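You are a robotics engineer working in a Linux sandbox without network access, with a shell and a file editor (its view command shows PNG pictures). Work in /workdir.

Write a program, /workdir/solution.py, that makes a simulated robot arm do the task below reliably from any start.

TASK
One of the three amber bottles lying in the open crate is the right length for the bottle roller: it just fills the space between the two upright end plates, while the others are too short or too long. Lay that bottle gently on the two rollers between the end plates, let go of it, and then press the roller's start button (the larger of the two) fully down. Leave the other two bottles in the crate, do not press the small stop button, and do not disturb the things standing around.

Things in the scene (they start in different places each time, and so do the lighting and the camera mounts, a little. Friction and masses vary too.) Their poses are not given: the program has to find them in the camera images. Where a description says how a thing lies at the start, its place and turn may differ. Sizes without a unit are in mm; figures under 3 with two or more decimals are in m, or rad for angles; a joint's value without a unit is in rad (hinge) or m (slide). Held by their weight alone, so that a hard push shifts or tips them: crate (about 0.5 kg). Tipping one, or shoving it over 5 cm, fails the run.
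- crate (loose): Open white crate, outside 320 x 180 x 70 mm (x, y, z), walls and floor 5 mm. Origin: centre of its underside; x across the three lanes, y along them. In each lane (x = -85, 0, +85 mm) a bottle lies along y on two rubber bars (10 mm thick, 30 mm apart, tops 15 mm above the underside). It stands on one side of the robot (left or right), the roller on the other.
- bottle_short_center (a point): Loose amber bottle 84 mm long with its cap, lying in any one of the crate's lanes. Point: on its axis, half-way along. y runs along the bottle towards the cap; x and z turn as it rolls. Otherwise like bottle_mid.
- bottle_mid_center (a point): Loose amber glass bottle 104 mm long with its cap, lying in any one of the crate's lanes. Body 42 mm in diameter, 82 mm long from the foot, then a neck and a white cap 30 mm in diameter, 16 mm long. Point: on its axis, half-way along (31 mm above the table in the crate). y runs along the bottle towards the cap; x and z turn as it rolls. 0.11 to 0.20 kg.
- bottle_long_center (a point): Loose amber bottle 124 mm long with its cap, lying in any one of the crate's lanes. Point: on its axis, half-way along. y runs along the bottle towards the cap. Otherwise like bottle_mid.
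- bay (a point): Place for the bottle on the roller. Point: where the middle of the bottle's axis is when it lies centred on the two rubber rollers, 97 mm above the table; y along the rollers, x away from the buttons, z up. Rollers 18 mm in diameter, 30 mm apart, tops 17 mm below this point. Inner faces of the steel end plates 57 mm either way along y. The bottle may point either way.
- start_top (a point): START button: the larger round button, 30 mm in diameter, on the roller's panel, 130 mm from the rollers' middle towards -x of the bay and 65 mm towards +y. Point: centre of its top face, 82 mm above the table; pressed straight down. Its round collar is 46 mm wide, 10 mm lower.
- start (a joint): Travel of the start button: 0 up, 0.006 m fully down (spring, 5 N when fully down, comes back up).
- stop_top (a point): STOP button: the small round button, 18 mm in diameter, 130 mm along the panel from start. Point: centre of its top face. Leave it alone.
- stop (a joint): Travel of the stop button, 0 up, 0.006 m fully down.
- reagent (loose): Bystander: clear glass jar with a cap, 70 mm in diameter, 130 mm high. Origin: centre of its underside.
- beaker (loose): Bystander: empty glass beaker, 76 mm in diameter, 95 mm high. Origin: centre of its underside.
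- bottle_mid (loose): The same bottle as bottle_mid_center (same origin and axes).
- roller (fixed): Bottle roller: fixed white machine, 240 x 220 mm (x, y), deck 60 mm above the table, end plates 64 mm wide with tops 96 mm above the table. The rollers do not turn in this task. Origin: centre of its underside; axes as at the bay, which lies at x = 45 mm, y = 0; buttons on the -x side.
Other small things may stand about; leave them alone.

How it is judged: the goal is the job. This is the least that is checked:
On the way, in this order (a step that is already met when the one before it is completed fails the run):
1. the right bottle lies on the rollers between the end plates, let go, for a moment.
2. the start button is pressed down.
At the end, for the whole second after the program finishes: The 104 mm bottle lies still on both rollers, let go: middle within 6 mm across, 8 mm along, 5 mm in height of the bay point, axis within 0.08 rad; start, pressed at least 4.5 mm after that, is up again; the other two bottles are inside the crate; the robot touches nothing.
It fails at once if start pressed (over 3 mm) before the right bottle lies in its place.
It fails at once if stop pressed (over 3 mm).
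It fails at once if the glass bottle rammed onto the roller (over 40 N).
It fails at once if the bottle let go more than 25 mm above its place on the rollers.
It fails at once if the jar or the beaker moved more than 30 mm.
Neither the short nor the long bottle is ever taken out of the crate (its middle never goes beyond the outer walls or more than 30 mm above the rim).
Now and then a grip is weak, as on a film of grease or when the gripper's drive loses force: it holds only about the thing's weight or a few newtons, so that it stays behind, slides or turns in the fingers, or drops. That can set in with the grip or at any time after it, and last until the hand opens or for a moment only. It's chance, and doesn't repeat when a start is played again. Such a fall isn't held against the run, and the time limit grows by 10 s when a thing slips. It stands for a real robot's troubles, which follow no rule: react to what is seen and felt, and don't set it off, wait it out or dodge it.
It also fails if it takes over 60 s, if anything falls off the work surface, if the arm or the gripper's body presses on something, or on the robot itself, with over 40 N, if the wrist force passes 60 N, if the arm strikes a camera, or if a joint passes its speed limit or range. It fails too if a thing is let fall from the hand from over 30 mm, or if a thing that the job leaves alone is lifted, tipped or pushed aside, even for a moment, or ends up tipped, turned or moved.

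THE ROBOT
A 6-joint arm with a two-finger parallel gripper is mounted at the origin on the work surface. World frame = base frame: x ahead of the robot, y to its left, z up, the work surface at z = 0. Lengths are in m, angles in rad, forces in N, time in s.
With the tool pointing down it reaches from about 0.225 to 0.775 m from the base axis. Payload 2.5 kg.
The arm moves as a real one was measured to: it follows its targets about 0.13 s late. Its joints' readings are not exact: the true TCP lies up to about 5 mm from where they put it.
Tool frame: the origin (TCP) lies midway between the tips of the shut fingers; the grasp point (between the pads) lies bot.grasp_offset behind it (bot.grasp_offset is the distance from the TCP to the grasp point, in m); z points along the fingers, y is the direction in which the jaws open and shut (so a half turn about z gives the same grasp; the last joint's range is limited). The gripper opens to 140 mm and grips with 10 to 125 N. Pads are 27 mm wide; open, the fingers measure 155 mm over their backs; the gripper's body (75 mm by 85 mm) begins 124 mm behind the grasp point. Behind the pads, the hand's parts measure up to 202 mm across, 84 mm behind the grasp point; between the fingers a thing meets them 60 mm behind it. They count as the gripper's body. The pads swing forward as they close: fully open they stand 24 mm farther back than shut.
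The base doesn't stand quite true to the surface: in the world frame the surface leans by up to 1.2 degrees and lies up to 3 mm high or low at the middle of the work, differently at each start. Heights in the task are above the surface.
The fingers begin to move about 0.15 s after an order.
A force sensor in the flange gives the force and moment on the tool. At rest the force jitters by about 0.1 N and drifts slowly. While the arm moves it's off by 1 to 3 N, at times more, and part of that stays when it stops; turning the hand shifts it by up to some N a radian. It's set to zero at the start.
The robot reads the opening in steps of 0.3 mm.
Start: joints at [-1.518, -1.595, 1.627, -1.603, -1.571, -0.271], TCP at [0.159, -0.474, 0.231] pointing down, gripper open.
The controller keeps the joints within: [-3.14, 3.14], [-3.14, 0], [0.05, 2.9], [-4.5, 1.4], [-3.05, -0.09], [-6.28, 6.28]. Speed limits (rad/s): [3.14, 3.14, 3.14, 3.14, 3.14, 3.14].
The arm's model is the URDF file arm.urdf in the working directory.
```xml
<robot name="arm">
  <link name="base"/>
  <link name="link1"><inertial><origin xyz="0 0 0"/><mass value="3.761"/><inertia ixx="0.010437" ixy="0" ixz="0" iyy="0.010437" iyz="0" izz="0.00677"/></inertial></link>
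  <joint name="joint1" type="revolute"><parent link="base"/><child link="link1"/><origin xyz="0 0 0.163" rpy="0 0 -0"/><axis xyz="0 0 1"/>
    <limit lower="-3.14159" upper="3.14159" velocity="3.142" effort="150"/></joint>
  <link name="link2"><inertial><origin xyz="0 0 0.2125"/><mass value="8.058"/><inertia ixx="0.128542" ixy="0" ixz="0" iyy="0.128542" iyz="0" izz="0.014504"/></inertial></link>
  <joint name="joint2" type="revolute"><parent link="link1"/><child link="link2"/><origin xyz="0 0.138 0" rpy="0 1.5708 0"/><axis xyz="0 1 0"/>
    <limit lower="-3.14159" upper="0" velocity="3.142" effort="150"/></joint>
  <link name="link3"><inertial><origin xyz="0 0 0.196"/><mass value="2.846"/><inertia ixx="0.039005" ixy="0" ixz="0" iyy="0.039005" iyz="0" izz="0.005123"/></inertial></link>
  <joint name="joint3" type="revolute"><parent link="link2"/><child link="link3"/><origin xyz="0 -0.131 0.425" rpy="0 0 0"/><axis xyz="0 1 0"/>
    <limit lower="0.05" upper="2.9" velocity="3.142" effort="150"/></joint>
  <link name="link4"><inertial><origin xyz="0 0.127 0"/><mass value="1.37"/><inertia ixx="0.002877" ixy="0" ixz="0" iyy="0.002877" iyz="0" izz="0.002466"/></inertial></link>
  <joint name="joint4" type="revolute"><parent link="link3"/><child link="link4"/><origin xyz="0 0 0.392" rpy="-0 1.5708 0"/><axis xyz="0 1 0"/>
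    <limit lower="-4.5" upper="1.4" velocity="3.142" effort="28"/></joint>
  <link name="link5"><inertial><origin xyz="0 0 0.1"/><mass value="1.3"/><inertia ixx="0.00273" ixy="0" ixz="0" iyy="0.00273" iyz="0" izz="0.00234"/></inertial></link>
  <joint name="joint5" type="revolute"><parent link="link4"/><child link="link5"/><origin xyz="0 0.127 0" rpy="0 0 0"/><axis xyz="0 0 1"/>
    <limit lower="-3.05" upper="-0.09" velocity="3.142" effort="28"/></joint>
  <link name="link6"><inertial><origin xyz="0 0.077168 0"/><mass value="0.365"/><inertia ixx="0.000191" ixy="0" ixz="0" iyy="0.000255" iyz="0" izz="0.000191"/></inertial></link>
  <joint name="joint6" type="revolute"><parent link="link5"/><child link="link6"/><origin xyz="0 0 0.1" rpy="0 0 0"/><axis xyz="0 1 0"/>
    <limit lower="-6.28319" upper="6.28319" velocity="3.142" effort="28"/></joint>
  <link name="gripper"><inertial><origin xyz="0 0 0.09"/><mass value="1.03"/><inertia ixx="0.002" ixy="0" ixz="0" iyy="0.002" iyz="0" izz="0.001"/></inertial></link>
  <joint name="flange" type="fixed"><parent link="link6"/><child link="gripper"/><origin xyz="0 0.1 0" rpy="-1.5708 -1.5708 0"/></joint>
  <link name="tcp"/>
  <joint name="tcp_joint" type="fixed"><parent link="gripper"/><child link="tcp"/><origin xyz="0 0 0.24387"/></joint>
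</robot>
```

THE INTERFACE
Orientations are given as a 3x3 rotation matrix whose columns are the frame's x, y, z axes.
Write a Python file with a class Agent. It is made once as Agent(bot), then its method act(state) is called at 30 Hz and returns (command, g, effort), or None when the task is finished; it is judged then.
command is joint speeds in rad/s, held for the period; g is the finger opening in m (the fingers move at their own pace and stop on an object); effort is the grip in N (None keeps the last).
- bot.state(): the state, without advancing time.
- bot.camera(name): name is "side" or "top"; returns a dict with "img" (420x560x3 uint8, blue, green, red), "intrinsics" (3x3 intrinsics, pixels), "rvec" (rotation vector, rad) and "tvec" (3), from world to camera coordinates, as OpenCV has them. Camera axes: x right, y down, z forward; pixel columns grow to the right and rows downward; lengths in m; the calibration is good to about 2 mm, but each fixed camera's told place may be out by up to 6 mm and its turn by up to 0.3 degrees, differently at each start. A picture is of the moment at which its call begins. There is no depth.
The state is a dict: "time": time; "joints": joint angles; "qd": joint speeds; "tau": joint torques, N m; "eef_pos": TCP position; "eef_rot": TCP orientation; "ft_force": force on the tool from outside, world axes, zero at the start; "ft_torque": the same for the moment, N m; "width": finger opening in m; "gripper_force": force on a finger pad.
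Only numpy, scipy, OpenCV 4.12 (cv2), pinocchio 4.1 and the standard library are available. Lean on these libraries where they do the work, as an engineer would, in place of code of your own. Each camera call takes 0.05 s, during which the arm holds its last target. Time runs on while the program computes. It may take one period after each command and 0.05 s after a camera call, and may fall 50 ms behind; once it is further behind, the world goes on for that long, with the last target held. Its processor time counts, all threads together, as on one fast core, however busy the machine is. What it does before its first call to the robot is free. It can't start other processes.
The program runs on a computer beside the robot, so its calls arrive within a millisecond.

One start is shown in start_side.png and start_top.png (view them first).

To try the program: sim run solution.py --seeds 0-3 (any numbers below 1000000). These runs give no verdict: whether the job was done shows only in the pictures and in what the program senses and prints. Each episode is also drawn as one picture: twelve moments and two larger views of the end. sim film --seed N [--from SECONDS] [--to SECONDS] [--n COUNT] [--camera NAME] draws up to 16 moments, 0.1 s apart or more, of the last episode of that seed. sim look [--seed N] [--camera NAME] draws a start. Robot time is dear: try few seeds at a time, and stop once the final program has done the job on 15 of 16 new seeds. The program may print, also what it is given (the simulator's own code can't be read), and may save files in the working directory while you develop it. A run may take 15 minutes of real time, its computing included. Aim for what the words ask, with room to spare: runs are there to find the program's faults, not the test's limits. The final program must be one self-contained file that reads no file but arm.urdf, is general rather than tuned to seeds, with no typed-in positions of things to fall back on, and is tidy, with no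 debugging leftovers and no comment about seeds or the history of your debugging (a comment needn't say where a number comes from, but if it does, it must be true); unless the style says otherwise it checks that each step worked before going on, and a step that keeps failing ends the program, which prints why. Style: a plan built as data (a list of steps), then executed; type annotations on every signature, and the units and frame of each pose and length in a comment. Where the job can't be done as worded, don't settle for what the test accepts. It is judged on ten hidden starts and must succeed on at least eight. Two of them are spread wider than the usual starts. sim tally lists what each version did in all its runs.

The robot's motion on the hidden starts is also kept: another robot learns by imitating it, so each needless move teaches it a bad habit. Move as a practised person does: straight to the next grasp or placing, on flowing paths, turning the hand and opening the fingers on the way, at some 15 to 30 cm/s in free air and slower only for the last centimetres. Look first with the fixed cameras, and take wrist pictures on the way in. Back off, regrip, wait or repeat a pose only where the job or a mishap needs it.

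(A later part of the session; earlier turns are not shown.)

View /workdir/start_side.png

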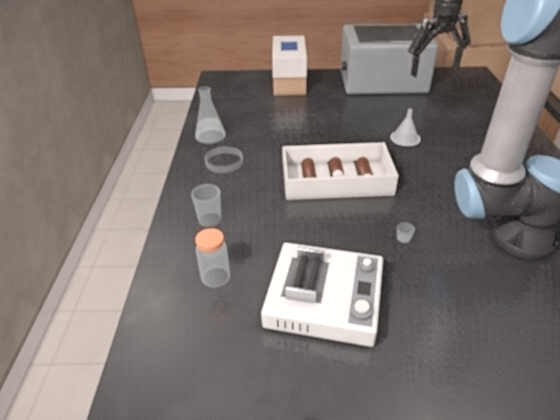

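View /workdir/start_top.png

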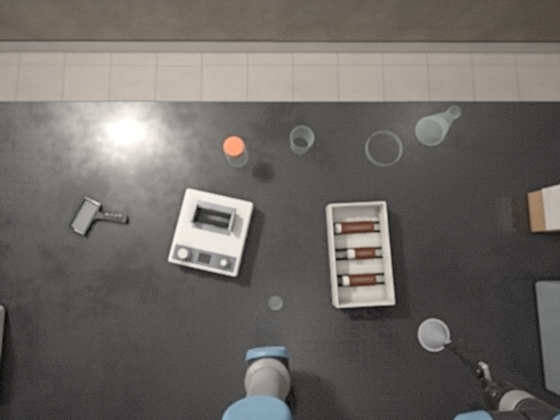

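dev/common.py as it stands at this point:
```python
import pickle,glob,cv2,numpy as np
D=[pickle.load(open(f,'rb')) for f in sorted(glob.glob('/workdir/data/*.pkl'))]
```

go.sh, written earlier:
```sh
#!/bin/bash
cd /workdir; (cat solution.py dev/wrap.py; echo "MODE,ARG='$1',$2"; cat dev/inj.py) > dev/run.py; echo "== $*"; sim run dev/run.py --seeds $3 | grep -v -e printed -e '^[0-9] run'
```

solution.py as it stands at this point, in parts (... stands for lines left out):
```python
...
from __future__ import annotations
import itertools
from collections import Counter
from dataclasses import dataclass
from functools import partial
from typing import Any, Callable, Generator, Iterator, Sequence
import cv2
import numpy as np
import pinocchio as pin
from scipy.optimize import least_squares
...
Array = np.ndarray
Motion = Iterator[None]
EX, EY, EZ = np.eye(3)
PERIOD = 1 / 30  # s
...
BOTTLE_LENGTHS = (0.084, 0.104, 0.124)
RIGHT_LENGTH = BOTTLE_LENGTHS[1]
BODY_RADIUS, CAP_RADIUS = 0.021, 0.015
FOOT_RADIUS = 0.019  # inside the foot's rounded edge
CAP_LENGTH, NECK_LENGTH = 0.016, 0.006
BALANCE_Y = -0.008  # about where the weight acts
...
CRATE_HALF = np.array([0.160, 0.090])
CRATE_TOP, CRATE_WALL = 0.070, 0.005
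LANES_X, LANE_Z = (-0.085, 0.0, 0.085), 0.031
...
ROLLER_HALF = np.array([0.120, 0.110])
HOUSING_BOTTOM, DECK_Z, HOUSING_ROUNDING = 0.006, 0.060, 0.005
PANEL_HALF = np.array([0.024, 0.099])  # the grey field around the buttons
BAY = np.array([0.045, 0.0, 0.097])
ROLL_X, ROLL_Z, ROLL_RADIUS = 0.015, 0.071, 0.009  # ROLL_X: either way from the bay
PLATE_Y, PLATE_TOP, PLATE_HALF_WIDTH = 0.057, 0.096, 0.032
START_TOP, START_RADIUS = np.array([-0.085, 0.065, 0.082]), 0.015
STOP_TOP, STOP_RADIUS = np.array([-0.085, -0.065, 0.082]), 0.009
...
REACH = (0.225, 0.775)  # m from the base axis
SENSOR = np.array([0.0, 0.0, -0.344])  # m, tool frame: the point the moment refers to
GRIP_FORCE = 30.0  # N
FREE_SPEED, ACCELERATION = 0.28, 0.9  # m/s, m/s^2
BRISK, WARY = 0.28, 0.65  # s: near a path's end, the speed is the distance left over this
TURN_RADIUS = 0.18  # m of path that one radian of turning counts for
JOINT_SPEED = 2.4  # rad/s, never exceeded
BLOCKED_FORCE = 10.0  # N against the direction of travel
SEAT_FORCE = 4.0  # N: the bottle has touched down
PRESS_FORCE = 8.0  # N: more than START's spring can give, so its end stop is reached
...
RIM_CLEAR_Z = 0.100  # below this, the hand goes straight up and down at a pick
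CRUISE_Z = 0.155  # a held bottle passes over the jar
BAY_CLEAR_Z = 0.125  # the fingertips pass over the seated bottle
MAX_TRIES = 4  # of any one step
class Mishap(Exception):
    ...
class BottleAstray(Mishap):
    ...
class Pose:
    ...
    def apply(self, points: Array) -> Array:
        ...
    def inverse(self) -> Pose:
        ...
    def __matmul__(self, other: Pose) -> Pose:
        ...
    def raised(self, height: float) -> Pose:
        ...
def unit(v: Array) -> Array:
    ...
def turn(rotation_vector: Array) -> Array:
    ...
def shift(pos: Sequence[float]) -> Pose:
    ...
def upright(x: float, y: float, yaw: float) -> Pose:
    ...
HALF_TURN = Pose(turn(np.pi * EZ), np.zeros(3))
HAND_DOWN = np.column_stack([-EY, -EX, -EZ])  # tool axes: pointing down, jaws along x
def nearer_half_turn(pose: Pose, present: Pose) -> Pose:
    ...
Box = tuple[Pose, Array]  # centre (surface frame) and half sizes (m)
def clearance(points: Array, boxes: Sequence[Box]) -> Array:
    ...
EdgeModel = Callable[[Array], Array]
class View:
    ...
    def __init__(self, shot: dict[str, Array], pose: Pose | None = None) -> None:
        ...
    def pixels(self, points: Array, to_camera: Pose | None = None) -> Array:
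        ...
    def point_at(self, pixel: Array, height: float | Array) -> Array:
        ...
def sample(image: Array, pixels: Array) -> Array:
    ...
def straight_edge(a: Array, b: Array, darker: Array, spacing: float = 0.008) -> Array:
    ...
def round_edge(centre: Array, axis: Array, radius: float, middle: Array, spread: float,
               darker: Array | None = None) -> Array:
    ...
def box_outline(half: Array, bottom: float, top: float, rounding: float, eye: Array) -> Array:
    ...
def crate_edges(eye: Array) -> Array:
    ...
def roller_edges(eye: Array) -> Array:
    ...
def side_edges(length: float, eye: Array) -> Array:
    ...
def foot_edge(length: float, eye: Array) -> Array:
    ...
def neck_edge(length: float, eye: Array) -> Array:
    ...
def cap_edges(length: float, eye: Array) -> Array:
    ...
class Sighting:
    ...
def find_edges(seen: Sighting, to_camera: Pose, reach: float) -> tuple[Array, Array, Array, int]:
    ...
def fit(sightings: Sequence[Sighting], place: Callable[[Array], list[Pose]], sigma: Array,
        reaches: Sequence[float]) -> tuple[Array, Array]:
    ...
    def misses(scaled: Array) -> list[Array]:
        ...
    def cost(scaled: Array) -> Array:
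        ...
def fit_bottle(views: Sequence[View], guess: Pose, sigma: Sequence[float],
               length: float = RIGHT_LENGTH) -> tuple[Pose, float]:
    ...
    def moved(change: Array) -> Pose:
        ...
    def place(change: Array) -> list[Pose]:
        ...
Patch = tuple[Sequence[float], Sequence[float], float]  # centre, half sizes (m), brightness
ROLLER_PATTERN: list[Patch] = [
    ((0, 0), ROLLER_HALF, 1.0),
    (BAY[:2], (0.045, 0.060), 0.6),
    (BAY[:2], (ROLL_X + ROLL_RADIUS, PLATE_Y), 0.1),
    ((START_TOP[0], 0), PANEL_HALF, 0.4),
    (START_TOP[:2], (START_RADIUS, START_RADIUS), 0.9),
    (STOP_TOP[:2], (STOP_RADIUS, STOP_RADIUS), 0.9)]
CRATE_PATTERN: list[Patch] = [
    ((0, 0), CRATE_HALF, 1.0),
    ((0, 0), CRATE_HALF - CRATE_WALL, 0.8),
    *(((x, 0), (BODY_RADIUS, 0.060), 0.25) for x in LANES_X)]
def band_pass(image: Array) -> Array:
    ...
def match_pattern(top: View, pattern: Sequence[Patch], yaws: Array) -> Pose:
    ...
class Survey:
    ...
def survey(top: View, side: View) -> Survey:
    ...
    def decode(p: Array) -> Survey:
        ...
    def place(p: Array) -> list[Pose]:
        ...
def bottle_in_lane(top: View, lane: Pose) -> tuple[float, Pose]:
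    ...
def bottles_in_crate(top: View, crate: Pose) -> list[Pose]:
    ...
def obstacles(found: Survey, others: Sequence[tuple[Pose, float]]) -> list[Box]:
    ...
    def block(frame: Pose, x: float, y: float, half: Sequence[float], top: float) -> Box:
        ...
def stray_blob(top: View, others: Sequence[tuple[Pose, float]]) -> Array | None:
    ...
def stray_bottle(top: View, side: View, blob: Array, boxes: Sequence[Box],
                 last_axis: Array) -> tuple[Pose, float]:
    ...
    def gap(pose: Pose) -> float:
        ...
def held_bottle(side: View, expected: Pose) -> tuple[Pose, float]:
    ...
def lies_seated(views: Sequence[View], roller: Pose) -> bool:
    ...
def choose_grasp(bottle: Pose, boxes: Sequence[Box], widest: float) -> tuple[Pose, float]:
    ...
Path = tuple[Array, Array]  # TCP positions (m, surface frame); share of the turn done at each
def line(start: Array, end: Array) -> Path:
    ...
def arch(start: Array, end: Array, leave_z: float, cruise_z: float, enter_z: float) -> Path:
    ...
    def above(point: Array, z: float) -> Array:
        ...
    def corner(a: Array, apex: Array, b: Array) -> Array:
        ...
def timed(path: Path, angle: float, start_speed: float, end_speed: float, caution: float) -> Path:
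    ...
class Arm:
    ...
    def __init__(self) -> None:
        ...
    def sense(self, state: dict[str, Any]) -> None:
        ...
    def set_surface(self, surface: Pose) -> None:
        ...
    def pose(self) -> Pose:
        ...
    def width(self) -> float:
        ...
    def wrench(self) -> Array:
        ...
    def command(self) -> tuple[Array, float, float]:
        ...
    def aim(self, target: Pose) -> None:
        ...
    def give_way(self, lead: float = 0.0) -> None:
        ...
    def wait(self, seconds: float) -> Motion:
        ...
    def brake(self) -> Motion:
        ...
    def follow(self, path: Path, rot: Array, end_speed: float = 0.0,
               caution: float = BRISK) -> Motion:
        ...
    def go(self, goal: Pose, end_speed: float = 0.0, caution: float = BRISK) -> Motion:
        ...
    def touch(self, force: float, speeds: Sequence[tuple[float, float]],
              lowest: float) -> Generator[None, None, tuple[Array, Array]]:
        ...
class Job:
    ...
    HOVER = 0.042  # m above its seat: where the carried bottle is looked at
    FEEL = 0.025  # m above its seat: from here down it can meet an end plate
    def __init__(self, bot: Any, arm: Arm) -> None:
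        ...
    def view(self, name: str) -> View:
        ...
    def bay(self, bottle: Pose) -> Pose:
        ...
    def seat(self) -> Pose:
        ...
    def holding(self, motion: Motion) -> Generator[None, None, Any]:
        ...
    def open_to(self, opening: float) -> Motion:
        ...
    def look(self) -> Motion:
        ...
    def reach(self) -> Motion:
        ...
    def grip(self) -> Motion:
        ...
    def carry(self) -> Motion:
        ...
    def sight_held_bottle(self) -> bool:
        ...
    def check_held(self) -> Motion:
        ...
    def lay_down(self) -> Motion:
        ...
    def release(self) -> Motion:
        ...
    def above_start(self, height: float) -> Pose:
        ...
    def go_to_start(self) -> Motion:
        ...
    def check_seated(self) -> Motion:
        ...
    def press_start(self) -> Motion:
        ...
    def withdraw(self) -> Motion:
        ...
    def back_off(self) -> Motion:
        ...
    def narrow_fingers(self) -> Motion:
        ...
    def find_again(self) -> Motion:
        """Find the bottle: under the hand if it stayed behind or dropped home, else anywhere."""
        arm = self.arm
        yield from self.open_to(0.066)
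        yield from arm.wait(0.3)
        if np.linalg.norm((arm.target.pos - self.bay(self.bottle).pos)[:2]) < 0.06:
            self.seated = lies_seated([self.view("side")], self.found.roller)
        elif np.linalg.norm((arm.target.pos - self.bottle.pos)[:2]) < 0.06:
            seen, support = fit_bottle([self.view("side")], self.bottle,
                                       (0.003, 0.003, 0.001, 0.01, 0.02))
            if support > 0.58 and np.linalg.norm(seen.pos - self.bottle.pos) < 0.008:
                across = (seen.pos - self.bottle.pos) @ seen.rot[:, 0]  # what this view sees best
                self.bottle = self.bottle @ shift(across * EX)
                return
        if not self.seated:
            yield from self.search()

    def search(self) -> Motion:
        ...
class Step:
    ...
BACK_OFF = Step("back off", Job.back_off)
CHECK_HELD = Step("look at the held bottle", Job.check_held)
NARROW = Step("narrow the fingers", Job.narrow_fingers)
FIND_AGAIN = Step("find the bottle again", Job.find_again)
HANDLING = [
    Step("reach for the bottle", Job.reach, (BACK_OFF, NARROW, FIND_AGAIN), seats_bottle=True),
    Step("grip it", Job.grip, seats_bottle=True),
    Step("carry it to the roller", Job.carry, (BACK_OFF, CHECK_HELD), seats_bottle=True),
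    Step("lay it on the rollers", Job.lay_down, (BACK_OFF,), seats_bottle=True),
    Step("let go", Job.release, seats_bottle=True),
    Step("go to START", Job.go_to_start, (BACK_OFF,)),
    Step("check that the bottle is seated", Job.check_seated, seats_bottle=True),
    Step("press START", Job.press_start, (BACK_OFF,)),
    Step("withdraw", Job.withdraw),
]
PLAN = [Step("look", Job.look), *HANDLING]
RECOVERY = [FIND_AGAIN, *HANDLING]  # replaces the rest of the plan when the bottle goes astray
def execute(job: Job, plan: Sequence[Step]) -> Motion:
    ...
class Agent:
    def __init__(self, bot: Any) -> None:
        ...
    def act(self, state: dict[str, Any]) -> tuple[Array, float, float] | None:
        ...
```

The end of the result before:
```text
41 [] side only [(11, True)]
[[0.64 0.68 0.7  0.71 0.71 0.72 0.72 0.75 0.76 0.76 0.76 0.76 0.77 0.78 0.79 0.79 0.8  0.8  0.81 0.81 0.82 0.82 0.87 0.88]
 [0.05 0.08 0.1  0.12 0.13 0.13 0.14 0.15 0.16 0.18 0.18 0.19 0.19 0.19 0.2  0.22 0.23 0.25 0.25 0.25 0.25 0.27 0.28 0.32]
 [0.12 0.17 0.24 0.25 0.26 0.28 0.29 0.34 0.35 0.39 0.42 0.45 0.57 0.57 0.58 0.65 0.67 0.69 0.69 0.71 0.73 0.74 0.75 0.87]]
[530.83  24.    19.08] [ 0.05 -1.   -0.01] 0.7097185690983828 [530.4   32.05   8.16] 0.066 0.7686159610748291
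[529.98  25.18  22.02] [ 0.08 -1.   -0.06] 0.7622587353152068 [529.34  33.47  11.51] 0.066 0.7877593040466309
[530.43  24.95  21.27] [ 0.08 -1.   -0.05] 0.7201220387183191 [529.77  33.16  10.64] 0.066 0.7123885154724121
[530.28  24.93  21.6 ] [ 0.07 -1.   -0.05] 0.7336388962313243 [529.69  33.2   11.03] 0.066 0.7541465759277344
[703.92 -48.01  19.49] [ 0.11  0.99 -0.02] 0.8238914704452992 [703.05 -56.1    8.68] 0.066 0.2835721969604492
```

```bash
cd /workdir; python3 - <<'E'
s=open('solution.py').read()
i=s.index("            if support > 0.58 and"); j=s.index("                return\n",i)
s=s[:i]+'''            moved = (self.bottle.inverse() @ seen).pos  # m, bottle frame
            if support > 0.58 and np.all(np.abs(moved) < [0.010, 0.005, 0.003]):
                self.bottle = self.bottle @ shift(moved[0] * EX)  # this view sees across best
'''+s[j:]
open('solution.py','w').write(s)
E
dev/go.sh stay 0 21; sim run solution.py --seeds 200-207 | grep -v -e printed
```

```text
== stay 0 21
seed 21: ran (17.9 s, 0.33 s of it while the program computed)
  peaks (forces smoothed over 0.04 s; joint_speed as a share of its limit): {'wrist_N': 16.05, 'joint_speed': 0.32}
    5.8 s, carry it to the roller: the bottle slipped out of the fingers
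       find_again [-0.64  2.21 -0.24] [ 0.01  1.   -0.  ] 0.82
       lay_down [ 2.8   0.85 -1.27] [-0.    1.   -0.01] 0.81
       touch lay_down 0.6 [-0.18  0.69  5.91]
       seated True [0.91 0.72 0.71 0.26 0.2  0.49]
       touch press_start -1.6 [-3.54  1.25 11.79]
    Done: the bottle lies on the rollers and START has been pressed.
       final [ 0.17 -1.8  -1.48] [ 0.    1.   -0.03] 0.92
seed 21 drawn, picture: /workdir/pics/film_57_21.png
seed 200: ran (15.52 s, 0.38 s of it while the program computed)
  peaks (forces smoothed over 0.04 s; joint_speed as a share of its limit): {'wrist_N': 15.96, 'joint_speed': 0.35}
    Done: the bottle lies on the rollers and START has been pressed.
seed 201: ran (14.41 s, 0.33 s of it while the program computed)
  peaks (forces smoothed over 0.04 s; joint_speed as a share of its limit): {'wrist_N': 16.42, 'joint_speed': 0.3}
    Done: the bottle lies on the rollers and START has been pressed.
seed 202: ran (14.32 s, 0.38 s of it while the program computed)
  peaks (forces smoothed over 0.04 s; joint_speed as a share of its limit): {'wrist_N': 14.38, 'joint_speed': 0.27}
    Done: the bottle lies on the rollers and START has been pressed.
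seed 203: ran (14.84 s, 0.33 s of it while the program computed)
  peaks (forces smoothed over 0.04 s; joint_speed as a share of its limit): {'wrist_N': 15.42, 'joint_speed': 0.29}
    Done: the bottle lies on the rollers and START has been pressed.
seed 204: ran (15.44 s, 0.33 s of it while the program computed)
  peaks (forces smoothed over 0.04 s; joint_speed as a share of its limit): {'wrist_N': 16.22, 'joint_speed': 0.37}
    Done: the bottle lies on the rollers and START has been pressed.
seed 205: ran (14.05 s, 0.33 s of it while the program computed)
  peaks (forces smoothed over 0.04 s; joint_speed as a share of its limit): {'wrist_N': 16.64, 'joint_speed': 0.28}
    Done: the bottle lies on the rollers and START has been pressed.
seed 206: ran (14.55 s, 0.33 s of it while the program computed)
  peaks (forces smoothed over 0.04 s; joint_speed as a share of its limit): {'wrist_N': 14.09, 'joint_speed': 0.3}
    Done: the bottle lies on the rollers and START has been pressed.
seed 207: ran (17.51 s, 0.34 s of it while the program computed)
  peaks (forces smoothed over 0.04 s; joint_speed as a share of its limit): {'wrist_N': 16.16, 'joint_speed': 0.3}
    5.6 s, carry it to the roller: the bottle slipped out of the fingers
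    Done: the bottle lies on the rollers and START has been pressed.
seed 200 drawn, picture: /workdir/pics/film_65_200.png
seed 201 drawn, picture: /workdir/pics/film_65_201.png
seed 202 drawn, picture: /workdir/pics/film_65_202.png
seed 203 drawn, picture: /workdir/pics/film_65_203.png
seed 204 drawn, picture: /workdir/pics/film_65_204.png
seed 205 drawn, picture: /workdir/pics/film_65_205.png
seed 206 drawn, picture: /workdir/pics/film_65_206.png
seed 207 drawn, picture: /workdir/pics/film_65_207.png
8 run
```

```bash
cd /workdir; sim run solution.py --seeds 208-215 | grep -v -e printed -e drawn; sim tally | tail -2; python3 - <<'E'
import cv2,glob,numpy as np
ims=[]
for s in range(200,216):
    im=cv2.imread(glob.glob(f'pics/film_*_{s}.png')[0]); c=cv2.resize(im[675+120:675+330,150:450],None,fx=1.6,fy=1.6,interpolation=cv2.INTER_CUBIC); cv2.putText(c,str(s),(5,20),0,.7,(0,255,255),2); ims.append(c)
cv2.imwrite('pics/ends.png',np.vstack([np.hstack(ims[4*i:4*i+4]) for i in range(4)]))
ims=[]
for s in range(200,216):
    im=cv2.imread(glob.glob(f'pics/film_*_{s}.png')[0]); c=cv2.resize(im[675+130:675+380,600+160:600+460],None,fx=1.6,fy=1.6,interpolation=cv2.INTER_CUBIC); cv2.putText(c,str(s),(5,20),0,.7,(0,255,255),2); ims.append(c)
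cv2.imwrite('pics/ends_side.png',np.vstack([np.hstack(ims[4*i:4*i+4]) for i in range(4)]))
E
```

View /workdir/pics/ends.png

View /workdir/pics/ends_side.png

```text
seed 208: ran (14.24 s, 0.53 s of it while the program computed)
  peaks (forces smoothed over 0.04 s; joint_speed as a share of its limit): {'wrist_N': 14.29, 'joint_speed': 0.27}
    Done: the bottle lies on the rollers and START has been pressed.
seed 209: ran (14.17 s, 0.52 s of it while the program computed)
  peaks (forces smoothed over 0.04 s; joint_speed as a share of its limit): {'wrist_N': 16.61, 'joint_speed': 0.29}
    Done: the bottle lies on the rollers and START has been pressed.
seed 210: ran (13.45 s, 0.33 s of it while the program computed)
  peaks (forces smoothed over 0.04 s; joint_speed as a share of its limit): {'wrist_N': 14.69, 'joint_speed': 0.28}
    Done: the bottle lies on the rollers and START has been pressed.
seed 211: ran (14.57 s, 0.33 s of it while the program computed)
  peaks (forces smoothed over 0.04 s; joint_speed as a share of its limit): {'wrist_N': 17.65, 'joint_speed': 0.34}
    Done: the bottle lies on the rollers and START has been pressed.
seed 212: ran (12.87 s, 0.32 s of it while the program computed)
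  peaks (forces smoothed over 0.04 s; joint_speed as a share of its limit): {'wrist_N': 14.21, 'joint_speed': 0.25}
    Done: the bottle lies on the rollers and START has been pressed.
seed 213: ran (13.67 s, 0.36 s of it while the program computed)
  peaks (forces smoothed over 0.04 s; joint_speed as a share of its limit): {'wrist_N': 14.26, 'joint_speed': 0.26}
    Done: the bottle lies on the rollers and START has been pressed.
seed 214: ran (14.33 s, 0.55 s of it while the program computed)
  peaks (forces smoothed over 0.04 s; joint_speed as a share of its limit): {'wrist_N': 16.79, 'joint_speed': 0.3}
    Done: the bottle lies on the rollers and START has been pressed.
seed 215: ran (14.75 s, 0.33 s of it while the program computed)
  peaks (forces smoothed over 0.04 s; joint_speed as a share of its limit): {'wrist_N': 17.97, 'joint_speed': 0.27}
    Done: the bottle lies on the rollers and START has been pressed.
8 run
version 19, dev/run.py: 1 runs, on seeds 21; peak wrist force 16 N, highest fall 0 mm, largest shift of a thing to be left alone 0 mm
version 20, solution.py as it stands: 16 runs, on seeds 200-215; peak wrist force 18 N, highest fall 0 mm, largest shift of a thing to be left alone 0 mm
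```

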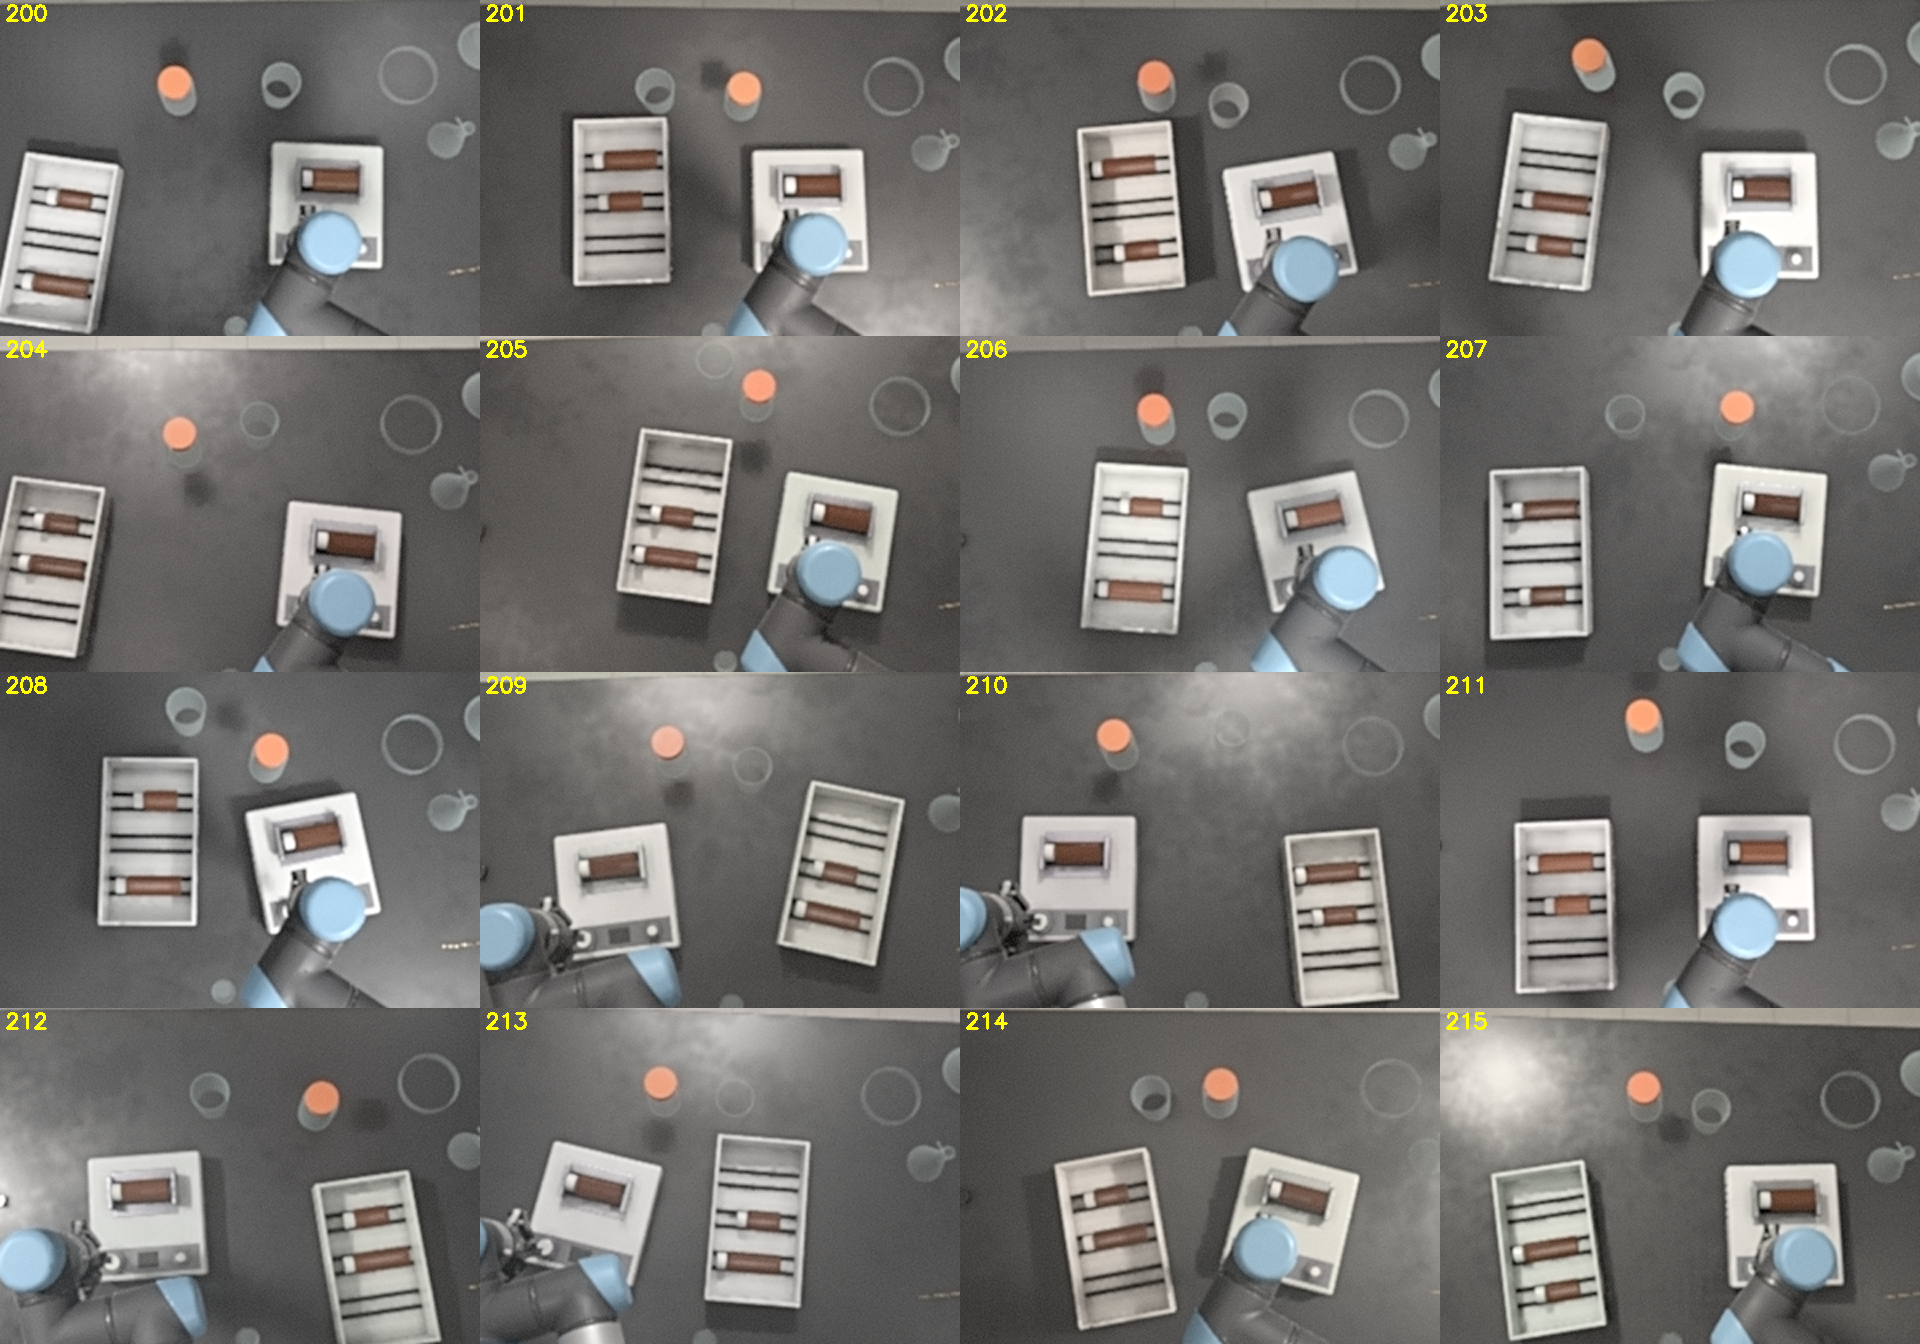

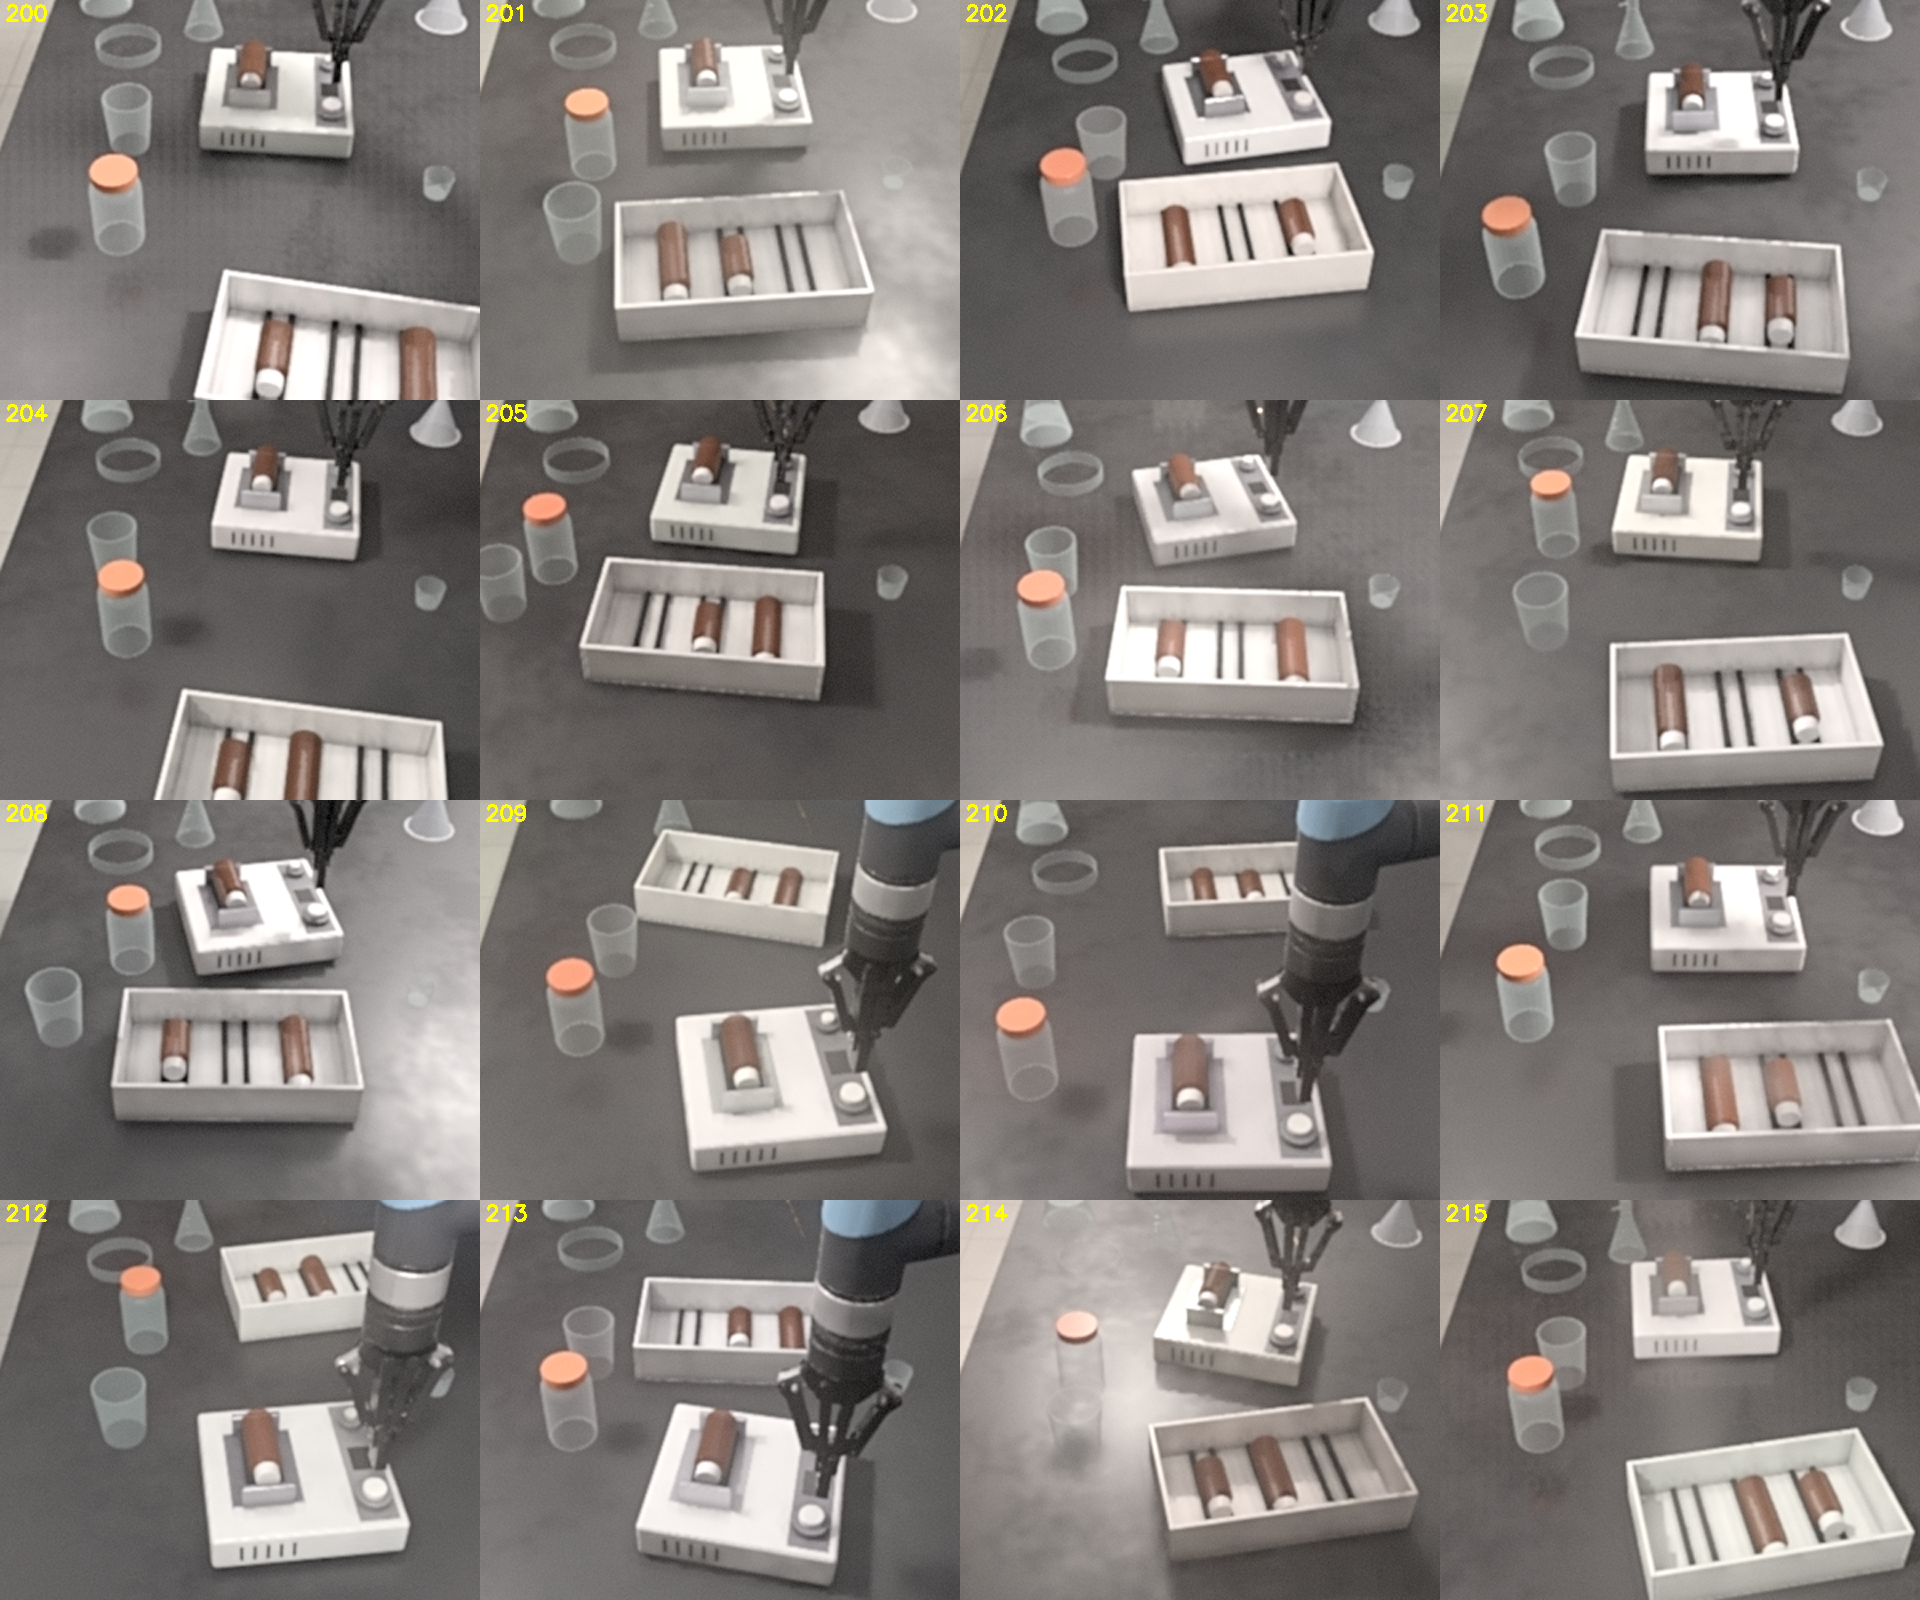

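```bash
cd /workdir; python3 - <<'E'
import ast,re,sys
src=open('solution.py').read(); t=ast.parse(src)
for n in ast.walk(t):
    if isinstance(n,ast.Lambda): print('lambda',n.lineno)
    if isinstance(n,ast.FunctionDef):
        if n.returns is None or any(a.annotation is None and a.arg!='self' for a in n.args.args): print('unannotated',n.name)
names={n.name for n in ast.walk(t) if isinstance(n,(ast.FunctionDef,ast.ClassDef))}|set(re.findall(r'\b[A-Z][A-Z_]{2,}\b',src))
print('used once',[n for n in names if len(re.findall(r'\b'+n+r'\b',src))<2], len(src.splitlines()),'lines; seed/debug words:',re.findall('seed|debug|TODO',src))
sys.path.insert(0,'dev'); from common import D
from solution import *
rng=np.random.default_rng(0); err=[]
for d in D:
    s=survey(View(d['top']),View(d['side'])); b=s.surface@bottles_in_crate(View(d['top'],s.cameras['top']),s.crate)[1]
    T=shift([.53+rng.uniform(-.06,.06),rng.uniform(-.1,.1),0])@upright(0,0,rng.uniform(-.5,.5))@shift([-.53,0,0])
    V=[View(d[n],View(d[n]).pose@T.inverse()) for n in('top','side')]
    s2=survey(*V); b2=s2.surface@bottles_in_crate(View(d['top'],s2.cameras['top']),s2.crate)[1]
    err.append([np.linalg.norm(T.apply(b.pos)-b2.pos),np.linalg.norm((T@s.surface@s.roller).apply(BAY)-(s2.surface@s2.roller).apply(BAY))])
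print('max mm',np.max(err,0)*1e3)
E
rm -rf __pycache__; sim tally | tail -1
```

```text
used once ['MORPH_TOPHAT', 'INTER_LINEAR', 'Agent', 'MORPH_OPEN', 'LOCAL_WORLD_ALIGNED', '__matmul__', 'TM_CCOEFF_NORMED'] 1010 lines; seed/debug words: []
max mm [0.20104342 0.12848844]
version 20, solution.py as it stands: 16 runs, on seeds 200-215; peak wrist force 18 N, highest fall 0 mm, largest shift of a thing to be left alone 0 mm
```

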